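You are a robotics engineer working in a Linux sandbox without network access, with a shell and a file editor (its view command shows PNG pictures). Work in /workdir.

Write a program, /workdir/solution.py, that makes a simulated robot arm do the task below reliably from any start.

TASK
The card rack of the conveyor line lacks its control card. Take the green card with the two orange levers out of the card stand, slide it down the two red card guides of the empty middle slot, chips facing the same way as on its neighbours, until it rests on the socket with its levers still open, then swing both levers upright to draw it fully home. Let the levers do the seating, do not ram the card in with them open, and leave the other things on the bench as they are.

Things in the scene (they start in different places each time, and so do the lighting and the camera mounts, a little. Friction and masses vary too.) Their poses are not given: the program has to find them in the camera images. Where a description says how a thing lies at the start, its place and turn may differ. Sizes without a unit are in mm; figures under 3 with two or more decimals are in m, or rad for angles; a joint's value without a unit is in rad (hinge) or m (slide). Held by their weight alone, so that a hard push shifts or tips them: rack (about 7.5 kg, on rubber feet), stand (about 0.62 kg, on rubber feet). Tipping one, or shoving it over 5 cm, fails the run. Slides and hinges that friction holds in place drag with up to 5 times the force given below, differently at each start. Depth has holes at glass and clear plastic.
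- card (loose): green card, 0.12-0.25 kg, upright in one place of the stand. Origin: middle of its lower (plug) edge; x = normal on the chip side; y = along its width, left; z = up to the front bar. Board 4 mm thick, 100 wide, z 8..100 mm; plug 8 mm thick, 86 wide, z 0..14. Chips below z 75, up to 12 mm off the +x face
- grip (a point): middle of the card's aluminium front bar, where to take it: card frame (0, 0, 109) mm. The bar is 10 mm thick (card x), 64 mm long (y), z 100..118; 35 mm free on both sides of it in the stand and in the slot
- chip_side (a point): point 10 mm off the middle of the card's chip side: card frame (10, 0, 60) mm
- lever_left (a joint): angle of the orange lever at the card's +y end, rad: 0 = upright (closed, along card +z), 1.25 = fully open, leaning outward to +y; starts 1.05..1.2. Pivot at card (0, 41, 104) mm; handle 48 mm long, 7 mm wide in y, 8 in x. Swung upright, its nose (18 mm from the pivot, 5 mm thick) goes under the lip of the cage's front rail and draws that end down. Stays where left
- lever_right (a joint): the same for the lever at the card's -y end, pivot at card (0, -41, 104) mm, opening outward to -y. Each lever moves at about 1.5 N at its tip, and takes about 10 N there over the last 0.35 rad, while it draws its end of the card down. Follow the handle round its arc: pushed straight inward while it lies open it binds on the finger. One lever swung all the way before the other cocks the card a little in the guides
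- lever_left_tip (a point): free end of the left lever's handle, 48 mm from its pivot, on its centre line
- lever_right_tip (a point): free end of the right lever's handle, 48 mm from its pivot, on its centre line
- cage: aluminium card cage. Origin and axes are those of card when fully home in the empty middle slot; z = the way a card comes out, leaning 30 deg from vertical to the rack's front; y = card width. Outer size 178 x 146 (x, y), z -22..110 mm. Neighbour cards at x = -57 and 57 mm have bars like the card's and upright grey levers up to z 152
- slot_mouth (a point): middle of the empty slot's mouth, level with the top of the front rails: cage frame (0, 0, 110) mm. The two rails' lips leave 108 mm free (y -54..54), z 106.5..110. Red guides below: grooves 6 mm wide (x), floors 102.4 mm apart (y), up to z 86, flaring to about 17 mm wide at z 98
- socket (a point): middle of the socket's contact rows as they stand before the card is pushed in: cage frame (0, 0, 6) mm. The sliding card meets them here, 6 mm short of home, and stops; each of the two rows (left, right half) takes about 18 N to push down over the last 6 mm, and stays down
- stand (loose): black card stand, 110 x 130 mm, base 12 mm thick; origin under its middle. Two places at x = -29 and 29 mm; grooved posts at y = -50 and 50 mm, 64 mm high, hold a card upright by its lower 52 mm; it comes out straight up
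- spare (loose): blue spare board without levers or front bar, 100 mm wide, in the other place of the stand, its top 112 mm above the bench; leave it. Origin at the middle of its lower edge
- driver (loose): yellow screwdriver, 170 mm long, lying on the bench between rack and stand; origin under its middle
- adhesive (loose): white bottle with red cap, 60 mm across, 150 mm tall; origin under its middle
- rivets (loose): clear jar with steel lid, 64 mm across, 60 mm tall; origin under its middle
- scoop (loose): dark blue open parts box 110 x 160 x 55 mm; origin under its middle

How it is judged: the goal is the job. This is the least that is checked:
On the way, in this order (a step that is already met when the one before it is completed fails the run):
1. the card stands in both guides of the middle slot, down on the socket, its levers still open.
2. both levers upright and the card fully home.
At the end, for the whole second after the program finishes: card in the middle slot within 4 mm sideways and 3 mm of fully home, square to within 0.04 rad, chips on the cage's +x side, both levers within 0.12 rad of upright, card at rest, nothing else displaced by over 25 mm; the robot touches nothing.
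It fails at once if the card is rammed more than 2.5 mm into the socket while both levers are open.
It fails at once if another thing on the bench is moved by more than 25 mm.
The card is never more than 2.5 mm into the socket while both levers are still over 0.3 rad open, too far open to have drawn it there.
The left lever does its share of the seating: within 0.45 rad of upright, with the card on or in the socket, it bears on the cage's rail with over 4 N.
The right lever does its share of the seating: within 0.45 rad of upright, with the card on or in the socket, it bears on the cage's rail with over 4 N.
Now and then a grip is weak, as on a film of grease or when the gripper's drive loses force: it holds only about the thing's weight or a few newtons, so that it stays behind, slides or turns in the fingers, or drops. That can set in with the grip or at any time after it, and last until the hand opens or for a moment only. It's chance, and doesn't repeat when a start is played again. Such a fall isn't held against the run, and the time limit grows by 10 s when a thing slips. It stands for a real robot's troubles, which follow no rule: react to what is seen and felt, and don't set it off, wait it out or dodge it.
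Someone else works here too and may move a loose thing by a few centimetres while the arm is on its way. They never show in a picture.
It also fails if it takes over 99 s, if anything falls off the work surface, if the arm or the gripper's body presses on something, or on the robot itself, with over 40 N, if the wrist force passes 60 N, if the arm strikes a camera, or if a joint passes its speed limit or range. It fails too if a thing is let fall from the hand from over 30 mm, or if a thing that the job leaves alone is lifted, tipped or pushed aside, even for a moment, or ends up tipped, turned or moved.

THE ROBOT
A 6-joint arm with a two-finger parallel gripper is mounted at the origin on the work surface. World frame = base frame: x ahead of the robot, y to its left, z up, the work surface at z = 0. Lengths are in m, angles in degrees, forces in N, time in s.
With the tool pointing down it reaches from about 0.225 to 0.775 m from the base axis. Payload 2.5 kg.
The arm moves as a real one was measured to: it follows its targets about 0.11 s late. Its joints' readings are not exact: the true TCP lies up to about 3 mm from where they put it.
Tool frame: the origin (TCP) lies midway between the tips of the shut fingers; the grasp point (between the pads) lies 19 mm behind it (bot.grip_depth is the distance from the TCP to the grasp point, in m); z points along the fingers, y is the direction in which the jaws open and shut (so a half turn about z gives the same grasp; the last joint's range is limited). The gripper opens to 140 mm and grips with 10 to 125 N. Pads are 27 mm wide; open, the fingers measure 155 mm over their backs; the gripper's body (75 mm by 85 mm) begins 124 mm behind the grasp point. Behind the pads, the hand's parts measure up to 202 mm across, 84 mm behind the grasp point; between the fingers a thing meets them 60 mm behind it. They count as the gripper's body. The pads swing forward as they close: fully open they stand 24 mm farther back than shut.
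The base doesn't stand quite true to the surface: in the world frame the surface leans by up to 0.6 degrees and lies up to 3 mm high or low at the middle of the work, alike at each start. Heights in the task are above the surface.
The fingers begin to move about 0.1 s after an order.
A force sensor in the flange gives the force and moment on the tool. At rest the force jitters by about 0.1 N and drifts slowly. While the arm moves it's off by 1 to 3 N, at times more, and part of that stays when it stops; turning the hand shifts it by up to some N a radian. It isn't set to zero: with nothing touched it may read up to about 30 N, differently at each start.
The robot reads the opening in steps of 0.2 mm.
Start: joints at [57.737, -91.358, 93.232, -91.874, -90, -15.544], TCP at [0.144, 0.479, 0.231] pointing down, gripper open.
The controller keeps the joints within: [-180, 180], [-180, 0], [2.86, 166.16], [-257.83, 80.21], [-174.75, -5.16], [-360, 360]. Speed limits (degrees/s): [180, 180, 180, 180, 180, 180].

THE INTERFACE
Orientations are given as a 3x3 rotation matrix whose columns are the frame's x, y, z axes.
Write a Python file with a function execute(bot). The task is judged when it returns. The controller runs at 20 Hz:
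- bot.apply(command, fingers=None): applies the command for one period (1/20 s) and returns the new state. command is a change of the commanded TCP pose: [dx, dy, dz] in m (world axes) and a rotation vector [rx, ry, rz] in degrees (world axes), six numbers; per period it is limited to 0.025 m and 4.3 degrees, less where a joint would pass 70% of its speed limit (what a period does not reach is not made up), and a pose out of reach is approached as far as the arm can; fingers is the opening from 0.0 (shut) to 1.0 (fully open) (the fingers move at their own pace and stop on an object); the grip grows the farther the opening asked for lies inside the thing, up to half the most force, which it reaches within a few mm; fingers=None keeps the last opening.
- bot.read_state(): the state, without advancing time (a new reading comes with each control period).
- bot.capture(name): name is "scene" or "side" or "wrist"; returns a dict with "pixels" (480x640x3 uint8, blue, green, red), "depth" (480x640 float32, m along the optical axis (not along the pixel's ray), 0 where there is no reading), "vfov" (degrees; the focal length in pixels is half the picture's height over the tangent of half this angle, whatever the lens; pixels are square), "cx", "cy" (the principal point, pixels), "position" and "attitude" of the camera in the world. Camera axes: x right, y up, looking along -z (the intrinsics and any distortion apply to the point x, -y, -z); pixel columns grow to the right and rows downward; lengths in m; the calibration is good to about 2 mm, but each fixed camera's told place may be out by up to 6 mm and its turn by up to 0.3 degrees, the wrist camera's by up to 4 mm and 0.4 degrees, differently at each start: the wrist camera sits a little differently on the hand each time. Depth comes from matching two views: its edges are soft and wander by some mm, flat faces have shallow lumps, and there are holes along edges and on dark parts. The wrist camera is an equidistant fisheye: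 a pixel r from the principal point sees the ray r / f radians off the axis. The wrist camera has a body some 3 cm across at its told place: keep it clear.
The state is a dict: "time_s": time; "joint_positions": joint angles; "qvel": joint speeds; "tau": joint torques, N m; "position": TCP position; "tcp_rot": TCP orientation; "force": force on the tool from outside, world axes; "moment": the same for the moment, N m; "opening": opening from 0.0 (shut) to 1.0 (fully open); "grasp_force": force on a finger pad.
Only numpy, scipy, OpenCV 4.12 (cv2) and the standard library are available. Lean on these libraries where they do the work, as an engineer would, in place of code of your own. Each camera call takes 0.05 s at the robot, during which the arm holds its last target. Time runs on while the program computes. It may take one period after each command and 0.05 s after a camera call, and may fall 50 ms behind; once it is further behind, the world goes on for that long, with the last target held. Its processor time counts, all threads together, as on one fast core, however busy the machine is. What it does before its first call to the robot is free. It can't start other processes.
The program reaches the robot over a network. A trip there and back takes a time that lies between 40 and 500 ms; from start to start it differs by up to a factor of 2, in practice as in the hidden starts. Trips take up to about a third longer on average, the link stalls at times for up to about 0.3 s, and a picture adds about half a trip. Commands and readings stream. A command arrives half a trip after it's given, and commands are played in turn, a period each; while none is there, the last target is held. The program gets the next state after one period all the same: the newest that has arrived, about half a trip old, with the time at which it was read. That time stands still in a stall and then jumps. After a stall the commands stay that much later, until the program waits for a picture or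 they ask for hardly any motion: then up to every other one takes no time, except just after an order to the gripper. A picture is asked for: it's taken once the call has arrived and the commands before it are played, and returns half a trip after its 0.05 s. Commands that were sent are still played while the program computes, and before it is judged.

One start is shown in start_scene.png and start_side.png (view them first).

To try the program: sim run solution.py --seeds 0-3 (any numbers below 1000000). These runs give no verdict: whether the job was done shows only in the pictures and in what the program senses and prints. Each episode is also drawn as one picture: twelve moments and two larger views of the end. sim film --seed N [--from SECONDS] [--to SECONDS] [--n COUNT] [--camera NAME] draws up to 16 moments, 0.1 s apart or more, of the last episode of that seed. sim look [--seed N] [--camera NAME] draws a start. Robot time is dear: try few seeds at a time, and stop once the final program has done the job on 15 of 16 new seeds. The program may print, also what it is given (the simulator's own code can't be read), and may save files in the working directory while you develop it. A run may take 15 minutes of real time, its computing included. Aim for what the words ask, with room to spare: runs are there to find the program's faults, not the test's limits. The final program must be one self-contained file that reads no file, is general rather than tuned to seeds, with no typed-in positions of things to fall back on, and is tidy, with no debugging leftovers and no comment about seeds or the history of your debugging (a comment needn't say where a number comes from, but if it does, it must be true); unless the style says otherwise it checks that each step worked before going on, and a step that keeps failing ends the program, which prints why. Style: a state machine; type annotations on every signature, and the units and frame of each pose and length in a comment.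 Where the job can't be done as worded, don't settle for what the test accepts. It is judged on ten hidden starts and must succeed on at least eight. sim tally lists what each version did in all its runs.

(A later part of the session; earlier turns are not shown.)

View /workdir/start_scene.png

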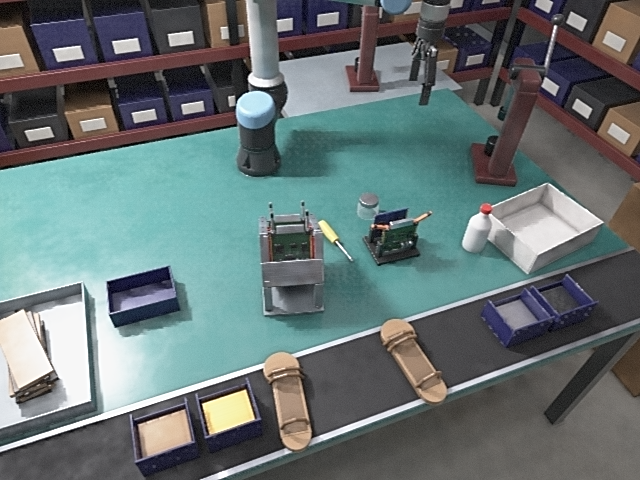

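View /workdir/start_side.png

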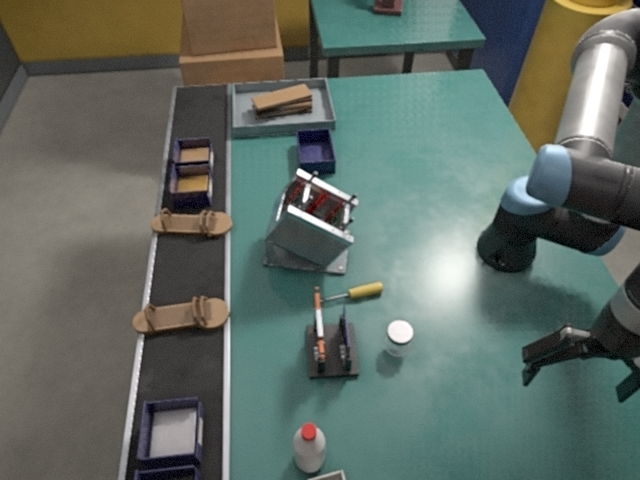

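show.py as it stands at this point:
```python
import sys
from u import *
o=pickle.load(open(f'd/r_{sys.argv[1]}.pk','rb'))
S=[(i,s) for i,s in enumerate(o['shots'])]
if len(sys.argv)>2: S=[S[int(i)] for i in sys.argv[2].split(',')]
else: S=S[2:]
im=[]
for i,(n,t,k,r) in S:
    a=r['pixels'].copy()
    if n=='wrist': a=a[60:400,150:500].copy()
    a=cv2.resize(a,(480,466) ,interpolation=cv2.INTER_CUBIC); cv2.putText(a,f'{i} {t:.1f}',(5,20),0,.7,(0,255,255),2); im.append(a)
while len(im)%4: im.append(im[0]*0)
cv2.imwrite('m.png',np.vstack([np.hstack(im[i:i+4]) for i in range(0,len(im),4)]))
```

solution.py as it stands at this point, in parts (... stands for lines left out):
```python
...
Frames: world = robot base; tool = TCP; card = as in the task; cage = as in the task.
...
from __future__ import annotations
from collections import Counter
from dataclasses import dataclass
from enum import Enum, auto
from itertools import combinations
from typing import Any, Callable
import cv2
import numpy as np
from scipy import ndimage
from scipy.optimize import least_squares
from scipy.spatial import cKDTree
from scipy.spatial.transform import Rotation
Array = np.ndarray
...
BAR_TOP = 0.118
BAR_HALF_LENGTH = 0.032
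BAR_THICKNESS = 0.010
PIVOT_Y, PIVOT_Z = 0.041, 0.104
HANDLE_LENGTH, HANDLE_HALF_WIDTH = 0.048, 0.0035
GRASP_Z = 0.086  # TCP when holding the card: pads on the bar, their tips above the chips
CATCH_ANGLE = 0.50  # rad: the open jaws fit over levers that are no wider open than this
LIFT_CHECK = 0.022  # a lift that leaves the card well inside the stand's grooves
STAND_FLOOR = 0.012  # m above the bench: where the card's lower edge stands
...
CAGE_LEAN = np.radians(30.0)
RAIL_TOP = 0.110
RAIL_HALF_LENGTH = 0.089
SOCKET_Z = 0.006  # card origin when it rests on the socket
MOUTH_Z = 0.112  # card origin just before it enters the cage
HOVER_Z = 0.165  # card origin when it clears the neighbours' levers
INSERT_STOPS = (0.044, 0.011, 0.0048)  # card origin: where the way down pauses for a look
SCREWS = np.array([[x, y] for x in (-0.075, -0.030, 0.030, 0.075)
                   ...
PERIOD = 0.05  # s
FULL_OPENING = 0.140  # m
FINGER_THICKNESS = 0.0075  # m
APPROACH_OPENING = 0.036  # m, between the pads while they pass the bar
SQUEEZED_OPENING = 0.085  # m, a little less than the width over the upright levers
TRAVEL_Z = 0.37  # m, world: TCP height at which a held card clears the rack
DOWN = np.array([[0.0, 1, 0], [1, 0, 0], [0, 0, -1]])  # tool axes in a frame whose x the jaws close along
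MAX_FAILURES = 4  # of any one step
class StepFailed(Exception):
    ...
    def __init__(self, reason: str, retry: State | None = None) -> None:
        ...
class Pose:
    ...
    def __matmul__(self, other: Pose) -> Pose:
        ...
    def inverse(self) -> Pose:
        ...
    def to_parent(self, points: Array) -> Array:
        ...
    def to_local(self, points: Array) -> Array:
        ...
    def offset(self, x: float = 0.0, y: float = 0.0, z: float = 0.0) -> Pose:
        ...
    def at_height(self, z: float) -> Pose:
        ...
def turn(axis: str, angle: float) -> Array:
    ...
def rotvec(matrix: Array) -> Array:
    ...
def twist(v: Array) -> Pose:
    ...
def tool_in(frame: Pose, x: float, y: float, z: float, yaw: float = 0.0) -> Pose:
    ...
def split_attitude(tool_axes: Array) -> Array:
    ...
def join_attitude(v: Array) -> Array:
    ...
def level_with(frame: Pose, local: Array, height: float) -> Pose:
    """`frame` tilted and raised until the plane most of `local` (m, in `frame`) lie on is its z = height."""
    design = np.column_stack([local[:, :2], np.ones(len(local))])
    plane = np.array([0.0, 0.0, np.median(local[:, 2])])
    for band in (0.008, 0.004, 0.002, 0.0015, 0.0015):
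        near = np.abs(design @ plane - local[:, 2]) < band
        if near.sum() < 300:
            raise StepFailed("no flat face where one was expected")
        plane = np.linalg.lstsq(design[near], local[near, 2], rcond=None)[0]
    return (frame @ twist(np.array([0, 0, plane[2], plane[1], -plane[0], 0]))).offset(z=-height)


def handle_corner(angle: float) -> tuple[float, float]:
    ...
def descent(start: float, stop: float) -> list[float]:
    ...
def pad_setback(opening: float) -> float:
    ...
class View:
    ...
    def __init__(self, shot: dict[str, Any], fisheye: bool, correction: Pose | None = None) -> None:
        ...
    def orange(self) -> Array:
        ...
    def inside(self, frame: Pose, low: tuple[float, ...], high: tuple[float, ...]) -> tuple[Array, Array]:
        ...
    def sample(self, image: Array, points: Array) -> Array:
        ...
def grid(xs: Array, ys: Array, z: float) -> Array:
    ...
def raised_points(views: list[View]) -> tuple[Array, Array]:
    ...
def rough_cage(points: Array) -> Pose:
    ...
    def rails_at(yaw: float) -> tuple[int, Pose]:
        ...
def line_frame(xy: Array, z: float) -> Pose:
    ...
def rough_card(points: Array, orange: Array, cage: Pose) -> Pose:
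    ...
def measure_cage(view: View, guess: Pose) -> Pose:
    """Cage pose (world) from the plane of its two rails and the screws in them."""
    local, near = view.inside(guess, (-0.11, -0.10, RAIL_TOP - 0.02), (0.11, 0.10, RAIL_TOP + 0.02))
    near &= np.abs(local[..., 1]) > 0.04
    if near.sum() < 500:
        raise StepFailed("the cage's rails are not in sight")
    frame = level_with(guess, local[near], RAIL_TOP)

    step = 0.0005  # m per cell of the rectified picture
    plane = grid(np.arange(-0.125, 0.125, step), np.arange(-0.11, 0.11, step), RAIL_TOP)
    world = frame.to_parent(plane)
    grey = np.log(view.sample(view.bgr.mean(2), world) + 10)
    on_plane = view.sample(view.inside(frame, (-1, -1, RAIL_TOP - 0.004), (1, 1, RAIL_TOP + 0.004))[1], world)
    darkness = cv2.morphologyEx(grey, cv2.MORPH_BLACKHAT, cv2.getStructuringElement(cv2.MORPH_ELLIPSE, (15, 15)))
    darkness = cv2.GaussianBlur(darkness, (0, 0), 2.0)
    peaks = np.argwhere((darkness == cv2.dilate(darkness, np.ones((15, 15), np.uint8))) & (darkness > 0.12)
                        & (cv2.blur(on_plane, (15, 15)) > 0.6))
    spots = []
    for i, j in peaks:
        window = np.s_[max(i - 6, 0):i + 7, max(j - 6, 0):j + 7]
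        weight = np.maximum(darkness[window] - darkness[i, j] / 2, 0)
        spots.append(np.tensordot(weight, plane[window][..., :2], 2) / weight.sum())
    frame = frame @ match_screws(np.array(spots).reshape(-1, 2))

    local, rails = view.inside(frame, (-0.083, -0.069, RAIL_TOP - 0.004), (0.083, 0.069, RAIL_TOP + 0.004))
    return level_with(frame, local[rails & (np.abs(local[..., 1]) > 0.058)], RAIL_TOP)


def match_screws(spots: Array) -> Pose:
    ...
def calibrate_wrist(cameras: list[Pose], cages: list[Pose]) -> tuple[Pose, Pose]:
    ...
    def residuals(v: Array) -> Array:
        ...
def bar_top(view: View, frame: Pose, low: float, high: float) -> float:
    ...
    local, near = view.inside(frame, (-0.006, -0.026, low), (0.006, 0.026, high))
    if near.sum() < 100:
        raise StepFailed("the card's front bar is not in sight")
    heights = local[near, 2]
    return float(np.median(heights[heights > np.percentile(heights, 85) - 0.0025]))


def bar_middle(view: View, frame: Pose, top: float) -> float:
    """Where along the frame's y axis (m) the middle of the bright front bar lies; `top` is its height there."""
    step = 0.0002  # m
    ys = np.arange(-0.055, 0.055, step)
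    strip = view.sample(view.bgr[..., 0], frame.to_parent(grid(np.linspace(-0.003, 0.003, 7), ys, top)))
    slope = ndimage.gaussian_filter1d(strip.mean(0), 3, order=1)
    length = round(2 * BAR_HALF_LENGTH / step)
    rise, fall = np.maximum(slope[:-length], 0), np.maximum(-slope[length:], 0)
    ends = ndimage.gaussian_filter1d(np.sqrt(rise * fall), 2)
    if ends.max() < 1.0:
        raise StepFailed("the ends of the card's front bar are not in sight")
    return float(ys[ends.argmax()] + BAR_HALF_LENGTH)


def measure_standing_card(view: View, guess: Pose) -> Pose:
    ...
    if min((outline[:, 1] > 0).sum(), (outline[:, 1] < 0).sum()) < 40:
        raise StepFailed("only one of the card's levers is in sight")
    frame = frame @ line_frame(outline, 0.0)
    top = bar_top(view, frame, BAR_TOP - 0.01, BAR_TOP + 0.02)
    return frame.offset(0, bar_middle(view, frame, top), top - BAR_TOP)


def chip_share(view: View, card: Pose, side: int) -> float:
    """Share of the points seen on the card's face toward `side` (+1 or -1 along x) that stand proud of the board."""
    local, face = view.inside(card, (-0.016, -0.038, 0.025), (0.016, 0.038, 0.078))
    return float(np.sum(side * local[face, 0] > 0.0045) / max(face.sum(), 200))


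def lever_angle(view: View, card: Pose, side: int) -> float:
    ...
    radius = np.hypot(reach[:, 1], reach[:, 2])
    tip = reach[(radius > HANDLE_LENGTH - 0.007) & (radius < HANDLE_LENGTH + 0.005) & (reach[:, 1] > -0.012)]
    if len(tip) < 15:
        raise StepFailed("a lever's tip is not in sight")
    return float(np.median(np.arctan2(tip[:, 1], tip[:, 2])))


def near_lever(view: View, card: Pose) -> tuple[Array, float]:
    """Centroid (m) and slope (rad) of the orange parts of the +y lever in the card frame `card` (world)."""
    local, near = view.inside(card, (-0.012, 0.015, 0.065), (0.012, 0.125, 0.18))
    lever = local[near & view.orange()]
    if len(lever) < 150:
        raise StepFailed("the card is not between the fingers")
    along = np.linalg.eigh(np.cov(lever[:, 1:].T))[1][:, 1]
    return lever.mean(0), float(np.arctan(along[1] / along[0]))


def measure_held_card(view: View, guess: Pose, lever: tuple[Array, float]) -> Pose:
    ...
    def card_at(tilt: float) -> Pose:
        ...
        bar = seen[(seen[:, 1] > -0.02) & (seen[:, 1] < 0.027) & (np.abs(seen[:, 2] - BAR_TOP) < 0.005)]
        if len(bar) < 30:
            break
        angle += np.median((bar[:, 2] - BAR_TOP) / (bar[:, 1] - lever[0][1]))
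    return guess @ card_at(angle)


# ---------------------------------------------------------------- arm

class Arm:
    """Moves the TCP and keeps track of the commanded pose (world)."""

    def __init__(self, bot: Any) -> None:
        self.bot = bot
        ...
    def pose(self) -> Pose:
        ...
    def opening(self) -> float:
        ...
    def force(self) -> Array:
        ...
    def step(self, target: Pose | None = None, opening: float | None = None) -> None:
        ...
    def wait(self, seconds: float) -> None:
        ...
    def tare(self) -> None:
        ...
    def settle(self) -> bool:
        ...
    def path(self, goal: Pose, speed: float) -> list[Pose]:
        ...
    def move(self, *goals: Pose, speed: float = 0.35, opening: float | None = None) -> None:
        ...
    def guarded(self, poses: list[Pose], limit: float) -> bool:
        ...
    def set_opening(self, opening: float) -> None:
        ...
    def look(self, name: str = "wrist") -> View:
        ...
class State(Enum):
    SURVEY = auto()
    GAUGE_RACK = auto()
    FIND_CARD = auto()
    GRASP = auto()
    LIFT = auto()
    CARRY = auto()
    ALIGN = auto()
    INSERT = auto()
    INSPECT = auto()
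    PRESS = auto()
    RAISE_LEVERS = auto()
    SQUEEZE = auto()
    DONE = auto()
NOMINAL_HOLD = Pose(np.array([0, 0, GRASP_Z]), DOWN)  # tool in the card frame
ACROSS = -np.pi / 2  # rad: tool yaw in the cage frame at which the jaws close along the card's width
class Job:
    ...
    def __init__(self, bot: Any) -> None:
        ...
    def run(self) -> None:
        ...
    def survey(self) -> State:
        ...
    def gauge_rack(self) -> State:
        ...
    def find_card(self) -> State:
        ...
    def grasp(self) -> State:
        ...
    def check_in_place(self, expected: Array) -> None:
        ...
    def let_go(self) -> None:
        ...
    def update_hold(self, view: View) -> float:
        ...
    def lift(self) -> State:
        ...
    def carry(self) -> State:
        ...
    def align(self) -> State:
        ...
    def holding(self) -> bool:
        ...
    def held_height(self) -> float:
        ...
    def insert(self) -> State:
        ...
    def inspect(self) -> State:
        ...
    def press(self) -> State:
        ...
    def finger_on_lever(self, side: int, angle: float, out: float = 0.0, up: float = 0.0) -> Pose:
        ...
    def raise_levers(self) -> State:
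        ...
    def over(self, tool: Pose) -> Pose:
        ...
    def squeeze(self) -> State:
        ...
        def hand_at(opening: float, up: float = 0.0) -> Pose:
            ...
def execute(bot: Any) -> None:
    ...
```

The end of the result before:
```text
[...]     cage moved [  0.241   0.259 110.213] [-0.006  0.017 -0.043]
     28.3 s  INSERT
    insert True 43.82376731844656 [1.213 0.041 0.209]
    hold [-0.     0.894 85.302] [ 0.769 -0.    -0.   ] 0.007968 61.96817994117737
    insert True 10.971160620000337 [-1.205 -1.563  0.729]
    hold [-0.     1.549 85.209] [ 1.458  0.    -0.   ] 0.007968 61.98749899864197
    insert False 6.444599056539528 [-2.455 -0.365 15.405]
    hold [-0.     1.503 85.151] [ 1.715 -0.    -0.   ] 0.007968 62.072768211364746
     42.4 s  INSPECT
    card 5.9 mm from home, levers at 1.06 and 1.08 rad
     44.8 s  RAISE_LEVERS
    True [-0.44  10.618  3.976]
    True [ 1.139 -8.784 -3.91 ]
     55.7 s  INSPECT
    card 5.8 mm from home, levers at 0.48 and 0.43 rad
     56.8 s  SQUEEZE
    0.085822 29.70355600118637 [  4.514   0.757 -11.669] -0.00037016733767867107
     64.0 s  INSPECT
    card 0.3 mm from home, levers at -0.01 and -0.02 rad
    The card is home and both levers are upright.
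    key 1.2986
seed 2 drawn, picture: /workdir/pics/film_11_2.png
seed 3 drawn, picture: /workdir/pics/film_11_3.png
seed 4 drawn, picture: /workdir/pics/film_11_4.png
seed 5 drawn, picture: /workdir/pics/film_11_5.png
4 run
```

```bash
cd /workdir; cat > t3.py <<'E'
from solution import *
import pickle,u
np.set_printoptions(precision=2,suppress=True)
rows=[]
for key,ix in(('1.2995',range(8,15)),('1.2986',range(9,16))):
  o=pickle.load(open(f'd/r_{key}.pk','rb')); e=Pose(*o['err']); ims=[]
  for i in ix:
    v=View(o['shots'][i][3],True,e)
    s=o['log'][o['shots'][i][2]-1][2]; k=Pose(s['position'],s['tcp_rot'])@NOMINAL_HOLD.inverse()
    W=k.to_parent(grid(np.arange(-.014,.014,.0002),np.arange(-.03,.1,.0002),.118))
    ims.append(v.sample(v.bgr,W).clip(0,255).astype(np.uint8).transpose(1,0,2)[::-1])
    local, near = v.inside(k, (-0.012, 0.015, 0.065), (0.012, 0.125, 0.18))
    h=np.where(near&v.orange(),local[...,2],np.nan); ims.append(u.cm(v.sample(h,W),.095,.135).transpose(1,0,2)[::-1])
    c,sl=near_lever(v,k); b=local[v.inside(k,(-.002,-.02,.11),(.002,.027,.125))[1]]
    print(i,c*1e3,round(sl,3),(near&v.orange()).sum(),np.median(b[b[:,1]<0,2])*1e3,np.median(b[b[:,1]>.012,2])*1e3)
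  rows.append(np.hstack(ims))
cv2.imwrite('n.png',np.vstack(rows))
E
python3 t3.py; python3 show.py 1.2986 2,3,4,5
```

View /workdir/n.png

View /workdir/m.png

```text
8 [  0.27  57.37 112.57] 0.468 1216 117.90363226357094 117.96282544835152
9 [ -0.23  57.42 112.32] 0.447 1182 118.26752129225738 117.72956548616799
10 [ -0.19  57.29 113.4 ] 0.393 1096 118.31684340405371 117.75334288202964
11 [ -0.04  57.32 113.12] 0.417 1131 118.51559368282409 118.02865349379124
12 [ -0.22  57.21 113.18] 0.423 1129 118.23767454722645 117.83052203096072
13 [ -0.25  56.66 111.31] 0.552 1260 118.43633546771784 117.90767907184416
14 [ -0.21  56.56 111.29] 0.54 1265 118.30145996902125 117.75743104493652
9 [ 0.11 60.07 72.75] 0.391 609 nan nan
10 [  0.05  57.1  113.98] 0.453 1196 118.48570102653477 118.56947510646337
11 [ -0.16  56.91 114.48] 0.441 1160 118.76858919625923 118.3506151460969
12 [ -0.11  56.79 114.44] 0.453 1040 118.983391027974 118.50480196369632
13 [ -0.14  56.49 114.4 ] 0.438 1048 118.83811384023672 118.44646167866865
14 [ -0.06  56.58 113.99] 0.531 1093 118.80294709113093 118.42214783232285
15 [ -0.22  56.26 113.41] 0.526 1167 118.9516186255595 118.33660216527305
numpy/_core/fromnumeric.py:3860: RuntimeWarning: Mean of empty slice.
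  return _methods._mean(a, axis=axis, dtype=dtype,
numpy/_core/_methods.py:144: RuntimeWarning: invalid value encountered in scalar divide
  ret = ret.dtype.type(ret / rcount)
```

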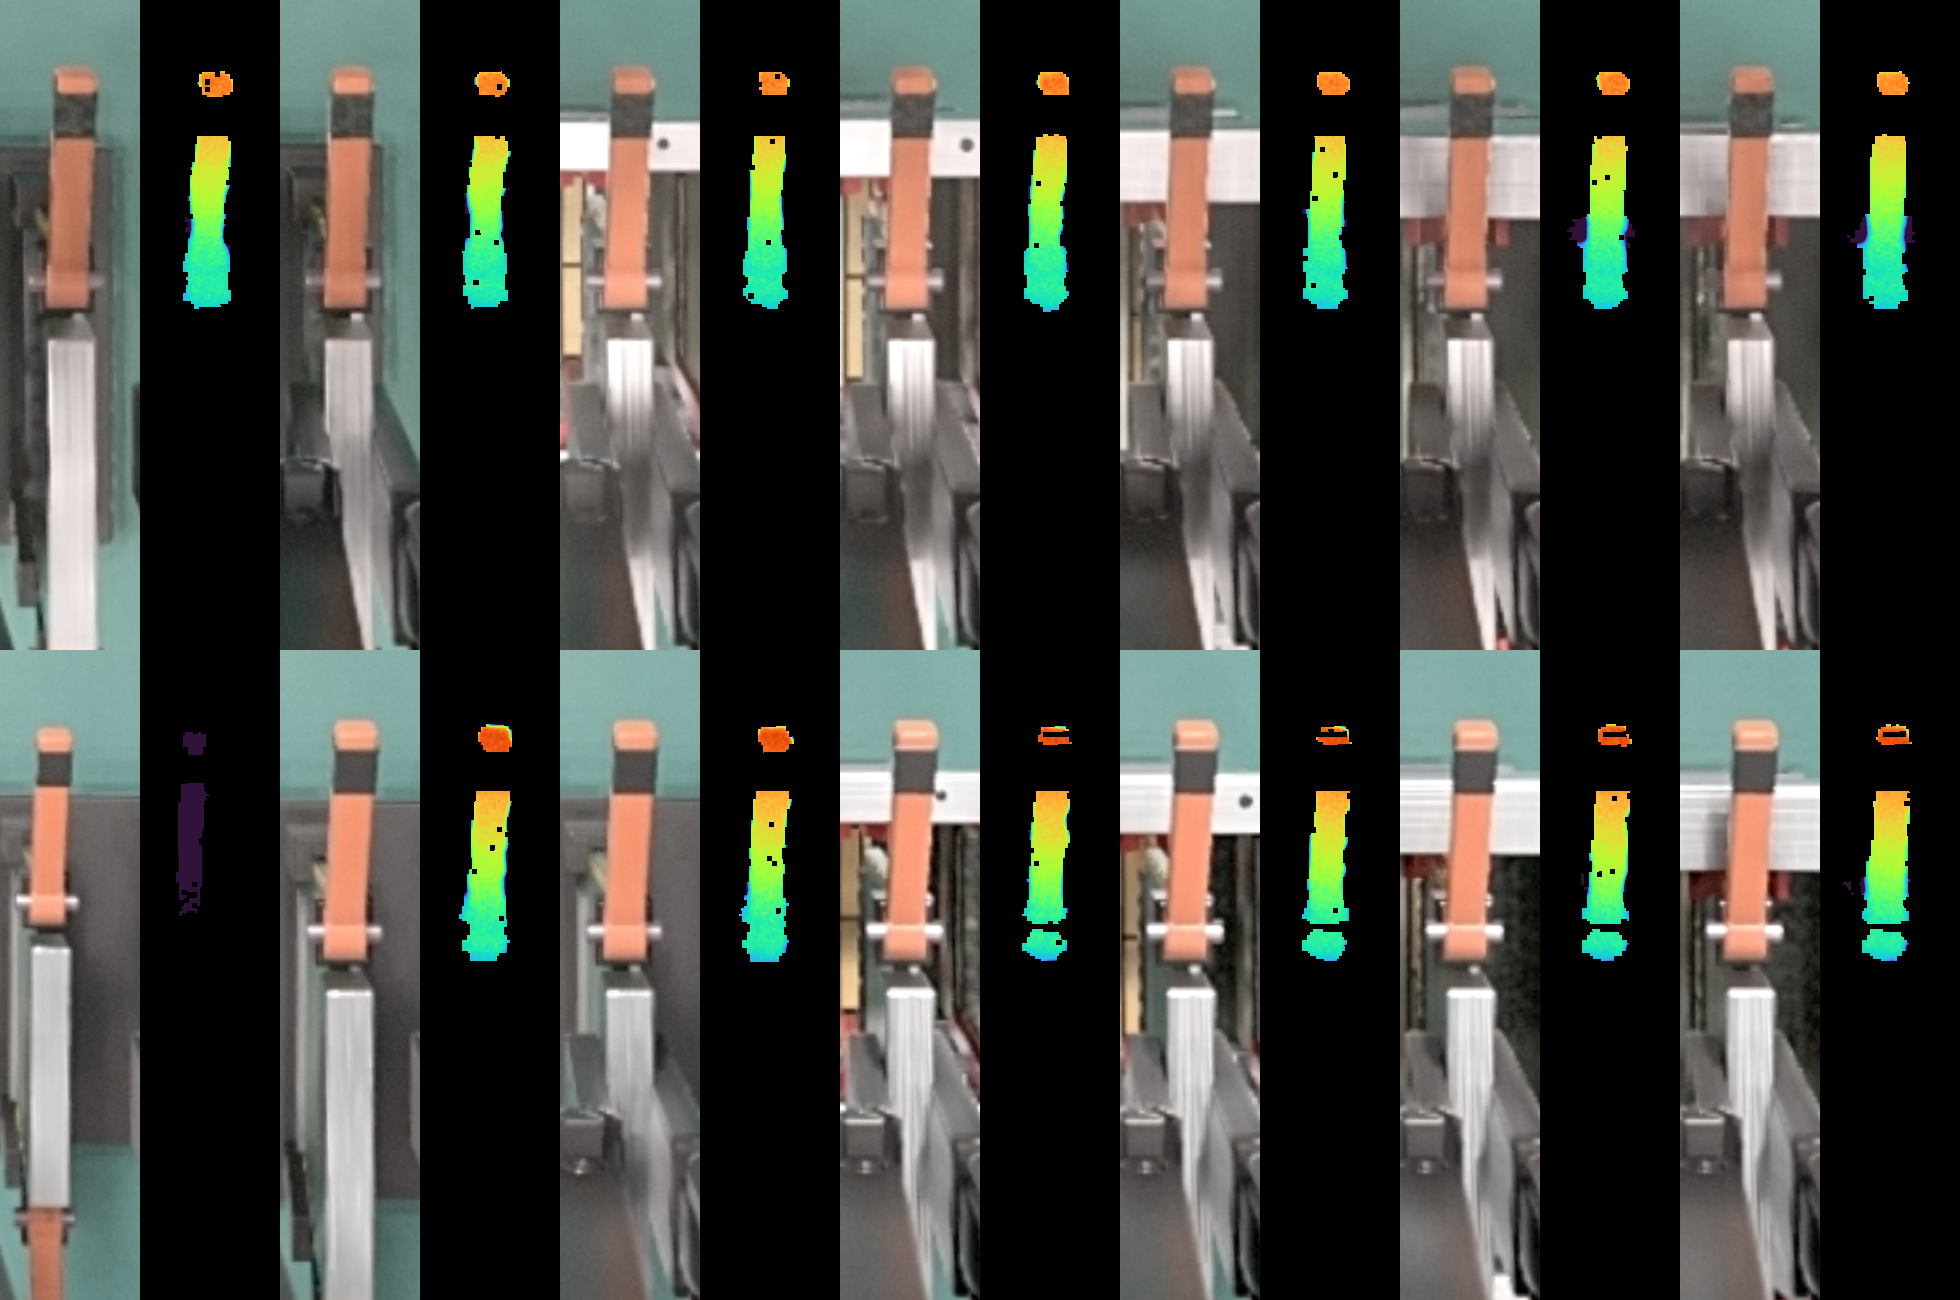

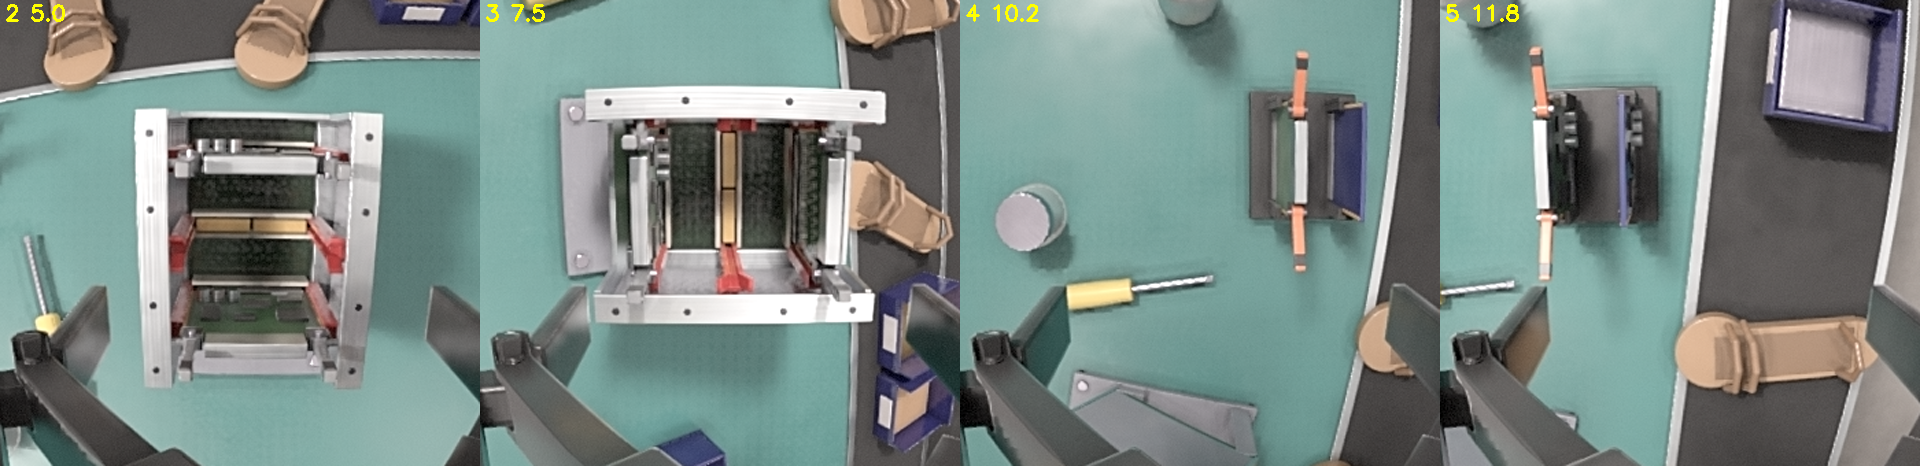

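```bash
cd /workdir; cat > p3.py <<'E'
s=open('solution.py').read()
def rep(a,b):
    global s
    assert s.count(a)==1,a
    s=s.replace(a,b)
def between(a,b,new):
    global s
    i=s.index(a); j=s.index(b,i); s=s[:i]+new+s[j:]
rep("""    plane = np.array([0.0, 0.0, np.median(local[:, 2])])
""","""    heights = np.sort(local[:, 2])
    crowd = np.searchsorted(heights, heights + 0.002) - np.searchsorted(heights, heights - 0.002)
    plane = np.array([0.0, 0.0, heights[crowd.argmax()]])
""")
rep("""    design = np.column_stack([local[:, :2]""","""    if len(local) < 300:
        raise StepFailed("no flat face where one was expected")
    design = np.column_stack([local[:, :2]""")
rep("for band in (0.008, 0.004,","for band in (0.005, 0.004, 0.003,")
between("    local, near = view.inside(guess, (-0.11","    step = 0.0005","""    local, near = view.inside(guess, (-0.14, -0.125, RAIL_TOP - 0.035), (0.14, 0.125, RAIL_TOP + 0.035))
    frame = level_with(guess, local[near], RAIL_TOP)

""")
rep("np.arange(-0.125, 0.125, step), np.arange(-0.11, 0.11, step)","np.arange(-0.14, 0.14, step), np.arange(-0.125, 0.125, step)")
between("def bar_middle(","def chip_share(",'''def bright_band(profile: Array, positions: Array, width: float) -> float:
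    """Middle (m) of the bright band of a given width (m) in a brightness profile over even positions (m)."""
    step = positions[1] - positions[0]
    slope = ndimage.gaussian_filter1d(profile, 0.0006 / step, order=1) / step / 1000  # grey levels per mm
    cells = round(width / step)
    rise, fall = np.maximum(slope[:-cells], 0), np.maximum(-slope[cells:], 0)
    edges = ndimage.gaussian_filter1d(np.sqrt(rise * fall), 0.0004 / step)
    if edges.max() < 5.0:
        raise StepFailed("the edges of the card's front bar are not in sight")
    return float(positions[edges.argmax()] + width / 2)


def bar_middle(view: View, frame: Pose, top: float) -> float:
    """Where along the frame's y axis (m) the middle of the front bar lies; `top` is its height there."""
    ys = np.arange(-0.045, 0.045, 0.0001)
    strip = view.sample(view.bgr[..., 0], frame.to_parent(grid(np.linspace(-0.003, 0.003, 7), ys, top)))
    return bright_band(strip.mean(0), ys, 2 * BAR_HALF_LENGTH)


def measure_standing_card(view: View, guess: Pose) -> Pose:
    """Pose (world) of the card in its stand, seen from above; its x stays on the side of the guess's x."""
    local, bench = view.inside(guess, (-0.2, -0.2, -STAND_FLOOR - 0.015), (0.2, 0.2, -STAND_FLOOR + 0.015))
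    frame = level_with(guess, local[bench][::5], -STAND_FLOOR)
    local, level = view.inside(frame, (-0.09, -0.16, PIVOT_Z), (0.09, 0.16, BAR_TOP + 0.025))
    labels = ndimage.label(ndimage.binary_dilation(level, iterations=6))[0] * level
    coloured = labels[level & view.orange()]
    if len(coloured) < 60:
        raise StepFailed("the card's levers are not in sight", State.SURVEY)
    ridge = local[labels == np.bincount(coloured).argmax()]
    line = line_frame(ridge[:, :2], 0.0)
    if not 0.14 < np.ptp(line.to_local(ridge)[:, 1]) < 0.19:
        raise StepFailed("the card is not wholly in sight", State.SURVEY)
    frame = frame @ line
    return frame.offset(z=bar_top(view, frame, BAR_TOP - 0.01, BAR_TOP + 0.02) - BAR_TOP)


def refine_on_bar(view: View, card: Pose) -> Pose:
    """Card pose (world) refined on the four edges of its bar, for a camera straight above it."""
    card = card.offset(y=bar_middle(view, card, BAR_TOP))
    xs = np.arange(-0.009, 0.009, 0.00005)
    stations = np.linspace(-0.024, 0.024, 7)
    middles = []
    for y in stations:
        strip = view.sample(view.bgr[..., 0], card.to_parent(grid(xs, y + np.linspace(-0.004, 0.004, 9), BAR_TOP)))
        middles.append(bright_band(strip.mean(1), xs, BAR_THICKNESS))
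    slope, shift = np.polyfit(stations, middles, 1)
    return card @ Pose(np.array([shift, 0, 0]), turn("z", -slope))


''')
between("def near_lever(","# ---------------------------------------------------------------- arm",'''def top_profile(view: View, card: Pose) -> Array:
    """Points (y, z in m, card frame) seen in the card's middle plane: its bar and its +y lever."""
    local, slab = view.inside(card, (-0.002, -0.028, 0.07), (0.002, 0.12, 0.16))
    if slab.sum() < 200:
        raise StepFailed("the card is not where it should be")
    return local[slab, 1:]


def track_card(view: View, guess: Pose, profile: Array) -> Pose:
    """Pose (world) of a card that may have slid or turned in its own plane, given its top_profile."""
    pivot = 1j * (BAR_TOP - 0.009)  # y + iz: the middle of the bar
    seen = top_profile(view, guess) @ [1, 1j] - pivot
    model = profile @ [1, 1j] - pivot

    cell, half = 0.001, 200  # a map of the distance to the profile, in m per cell and cells
    image = np.ones((2 * half, 2 * half), np.uint8)
    image[(model.real / cell + half).astype(int), (model.imag / cell + half).astype(int)] = 0
    distance = np.minimum(cv2.distanceTransform(image, cv2.DIST_L2, 3), 4)
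    sample = seen[::len(seen) // 80 + 1]
    shifts = (np.arange(-16, 17, 2)[:, None] + 1j * np.arange(-20, 37, 2)).ravel() * cell
    turns = np.exp(1j * np.linspace(-0.6, 0.6, 31))
    placed = ((turns[:, None] * sample)[:, None, :] + shifts[:, None]) / cell
    cost = distance[(placed.real + half).astype(int), (placed.imag + half).astype(int)].sum(2)
    best = np.unravel_index(cost.argmin(), cost.shape)

    tree = cKDTree(np.column_stack([model.real, model.imag]))
    patches = model[tree.query(tree.data, 20)[1]]
    centres = patches.mean(1)
    normals = 1j * np.exp(0.5j * np.angle(((patches - centres[:, None]) ** 2).sum(1)))
    spin, shift = turns[best[0]], shifts[best[1]]
    for _ in range(8):
        points = spin * seen + shift
        gap, index = tree.query(np.column_stack([points.real, points.imag]))
        close = gap < 0.002
        points, centre, normal = points[close], centres[index[close]], normals[index[close]]
        design = np.column_stack([normal.real, normal.imag, (1j * points * normal.conj()).real])
        dy, dz, da = np.linalg.lstsq(design, ((centre - points) * normal.conj()).real, rcond=1e-3)[0]
        spin, shift = spin * np.exp(1j * da), shift * np.exp(1j * da) + dy + 1j * dz
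    if close.mean() < 0.6:
        raise StepFailed("the card is not where it should be")
    origin = pivot + shift - spin * pivot
    return guess @ Pose(np.array([0, origin.real, origin.imag]), turn("x", np.angle(spin))).inverse()


def card_shift(a: Pose, b: Pose) -> float:
    """How far (m) the card's lower edge or its bar lies apart between two of its poses."""
    ends = np.array([[0, 0, 0], [0, 0, BAR_TOP]])
    return float(np.linalg.norm(a.to_parent(ends) - b.to_parent(ends), axis=1).max())


''')
open('solution.py','w').write(s)
E
python3 p3.py; cat > t4.py <<'E'
from solution import *
import pickle,u,time
np.set_printoptions(precision=2,suppress=True)
def d(a,b): r=a.inverse()@b; return np.r_[r.offset(z=.109).p*1e3-[0,0,109],np.degrees(rotvec(r.R))]
for key,i0 in(('1.2995',6),('1.2986',8),('1.2759',6),('1.2589',6),('1.2705',6)):
  o=pickle.load(open(f'd/r_{key}.pk','rb')); e=Pose(*o['err'])
  def V(i):
    s=o['log'][o['shots'][i][2]-1][2]; return View(o['shots'][i][3],True,e),Pose(s['position'],s['tcp_rot'])@NOMINAL_HOLD.inverse()
  k0=V(i0+2)[1]; print(key)
  for i in range(4,i0+1):
    v=V(i)[0]; k=measure_standing_card(v,k0.offset(.03,-.02)); print(' depth',d(k0,k),chip_share(v,k,1),chip_share(v,k,-1))
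  k=refine_on_bar(v,k); print(' bar  ',d(k0,k)); pr=top_profile(v,k)
  print(' pre',d(k,track_card(V(i0+1)[0],k,pr)),d(k,track_card(V(i0+2)[0],k,pr)))
  pr=top_profile(V(i0+2)[0],k0)
  for i in range(i0+3,i0+9 if key!='1.2705' else i0+7):
    v,k=V(i); t=time.time(); a=track_card(v,k,pr); t=time.time()-t
    print(' held',d(k,a),d(k,track_card(v,k@twist(np.array([0,.025,.018,.2,0,0])),pr)),round(t,3))
E
python3 t4.py
```

```text
1.2995
 depth [-1.3  -0.12 -0.1   0.02 -0.13  0.28] 0.002150537634408602 0.0
 depth [ 0.65 -0.27 -0.36 -0.05 -0.22  0.41] 0.14709851551956815 0.001349527665317139
 depth [-0.1   0.3  -0.05  0.01 -0.11  0.02] 0.625 0.195
 bar   [-0.31 -0.   -0.05  0.01 -0.11  0.15]
 pre [ 0.    0.14  0.02  0.04  0.   -0.  ] [ 0.    0.16 -0.02 -0.02 -0.   -0.  ]
 held [ 0.    0.17  0.08 -0.19 -0.    0.  ] [ 0.    0.05  0.1  -0.25  0.   -0.  ] 0.05
 held [ 0.    0.02  0.07 -0.19  0.   -0.  ] [ 0.    0.01  0.07 -0.17  0.   -0.  ] 0.051
 held [ 0.   -0.07  0.29 -0.22  0.    0.  ] [-0.   -0.03  0.28 -0.16  0.    0.  ] 0.047
 held [-0.    0.06  0.05 -0.23  0.    0.  ] [ 0.   -0.    0.06 -0.21 -0.   -0.  ] 0.047
 held [ 0.    0.31  0.06 -0.19  0.   -0.  ] [-0.   -0.    0.11 -0.33  0.   -0.  ] 0.046
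 held [ 0.    0.    0.15 -0.63  0.    0.  ] [ 0.    0.2   0.15 -0.57  0.    0.  ] 0.047
1.2986
 depth [-1.25  0.38 -0.67 -0.   -0.09 -0.09] 0.02100840336134454 0.0
 depth [-0.2  -0.9  -0.74 -0.02 -0.16 -0.27] 0.18157894736842106 0.005263157894736842
 depth [-1.17  0.18 -0.43  0.   -0.11 -0.12] 0.01417004048582996 0.0
 depth [-0.09 -0.47 -0.64 -0.02 -0.15 -0.24] 0.15205479452054796 0.0027397260273972603
 depth [-0.66 -0.24 -0.02 -0.   -0.08 -0.4 ] 0.7 0.185
 bar   [-0.38  0.06 -0.02 -0.   -0.08 -0.03]
 pre [ 0.   -0.05  0.38 -0.03 -0.   -0.  ] [ 0.   -0.53  0.5  -0.11  0.    0.  ]
 held [ 0.    0.1   0.1  -0.31  0.   -0.  ] [-0.    0.22  0.11 -0.18 -0.   -0.  ] 0.049
 held [-0.    0.18  0.28 -0.34  0.    0.  ] [-0.    0.39  0.26 -0.25  0.    0.  ] 0.043
 held [-0.    0.53  0.09  0.03 -0.    0.  ] [ 0.    0.26  0.18 -0.12  0.   -0.  ] 0.045
 held [-0.    0.49  0.12 -0.09  0.    0.  ] [ 0.    0.51  0.12 -0.03 -0.    0.  ] 0.044
 held [ 0.    0.48  0.13 -0.21 -0.    0.  ] [ 0.    0.47  0.13 -0.22 -0.    0.  ] 0.045
 held [-0.    0.35  0.22 -0.56 -0.    0.  ] [ 0.    0.33  0.22 -0.57 -0.   -0.  ] 0.042
1.2759
 depth [-0.56 -0.14  0.1   0.02 -0.01  0.73] 0.023706896551724137 0.0
 depth [ 1.84 -0.51 -0.27 -0.02 -0.03  0.7 ] 0.15033557046979865 0.0
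 depth [ 0.64  0.21 -0.04  0.   -0.01  0.89] 0.7991803278688525 0.19672131147540983
 bar   [ 0.65  0.11 -0.04  0.   -0.01  0.82]
 pre [ 0.    0.8   0.01 -0.06 -0.   -0.  ] [ 0.    0.87 -0.11  0.1  -0.    0.  ]
 held [ 0.   -0.02  0.11 -0.28 -0.    0.  ] [ 0.   -0.06  0.11 -0.27 -0.    0.  ] 0.048
 held [-0.   -0.08  0.17 -0.51 -0.   -0.  ] [ 0.   -0.12  0.17 -0.5  -0.    0.  ] 0.049
 held [-0.    0.03  0.21 -0.48  0.    0.  ] [-0.   -0.05  0.22 -0.49  0.   -0.  ] 0.046
 held [-0.    0.11  0.   -0.03 -0.   -0.  ] [-0.   -0.06  0.09 -0.21 -0.   -0.  ] 0.047
 held [-0.    0.01  0.08 -0.37 -0.   -0.  ] [-0.    0.01  0.08 -0.37  0.    0.  ] 0.048
 held [ 0.   -0.05  0.13 -0.4   0.    0.  ] [-0.   -0.07  0.12 -0.39  0.   -0.  ] 0.049
1.2589
 depth [-0.73  0.43 -0.11 -0.02 -0.02  0.11] 0.011428571428571429 0.0
 depth [ 0.66  0.33 -0.59 -0.   -0.1   0.5 ] 0.1500646830530401 0.00517464424320828
 depth [ 0.25  0.13 -0.03  0.   -0.06  0.34] 0.51 0.2
 bar   [ 0.24 -0.07 -0.03  0.   -0.06  0.59]
 pre [-0.    0.09  0.19 -0.15  0.   -0.  ] [-0.    0.76  0.16  0.17  0.   -0.  ]
 held [-0.   -0.04  0.07 -0.27 -0.    0.  ] [ 0.   -0.04  0.06 -0.24 -0.   -0.  ] 0.052
 held [ 0.    0.07  0.34 -0.32  0.    0.  ] [ 0.    0.07  0.36 -0.3   0.    0.  ] 0.05
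 held [ 0.    0.08  0.08 -0.2  -0.    0.  ] [ 0.    0.08  0.09 -0.18  0.   -0.  ] 0.049
 held [ 0.    0.03  0.05 -0.14  0.   -0.  ] [ 0.    0.01  0.06 -0.15  0.    0.  ] 0.048
 held [ 0.    0.02  0.05 -0.18 -0.    0.  ] [ 0.   -0.    0.05 -0.18 -0.    0.  ] 0.047
 held [-0.    0.    0.38 -0.3  -0.   -0.  ] [-0.    0.    0.38 -0.3   0.   -0.  ] 0.046
1.2705
 depth [-1.03  0.34  0.08  0.   -0.02  0.27] 0.012448132780082987 0.0
 depth [ 0.52 -0.35 -0.48  0.01 -0.03  0.02] 0.22 0.00125
 depth [-0.02  0.9  -0.08  0.01 -0.01 -0.02] 0.7971698113207547 0.19811320754716982
 bar   [-0.46 -0.   -0.08  0.01 -0.01  0.34]
 pre [-0.   -0.1   0.14 -0.11 -0.    0.  ] [ 0.    0.38  0.11 -0.   -0.   -0.  ]
 held [-0.   -0.04  0.11 -0.31 -0.   -0.  ] [-0.   -0.04  0.09 -0.25 -0.   -0.  ] 0.041
 held [-0.   -0.11  0.11 -0.43  0.    0.  ] [-0.   -0.1   0.1  -0.39 -0.    0.  ] 0.037
 held [ 0.   -0.07 -0.1  -0.25  0.   -0.  ] [ 0.   -0.09 -0.08 -0.23 -0.   -0.  ] 0.04
 held [-0.   -0.15  0.07 -0.32  0.    0.  ] [-0.   -0.12  0.08 -0.29  0.    0.  ] 0.04
```

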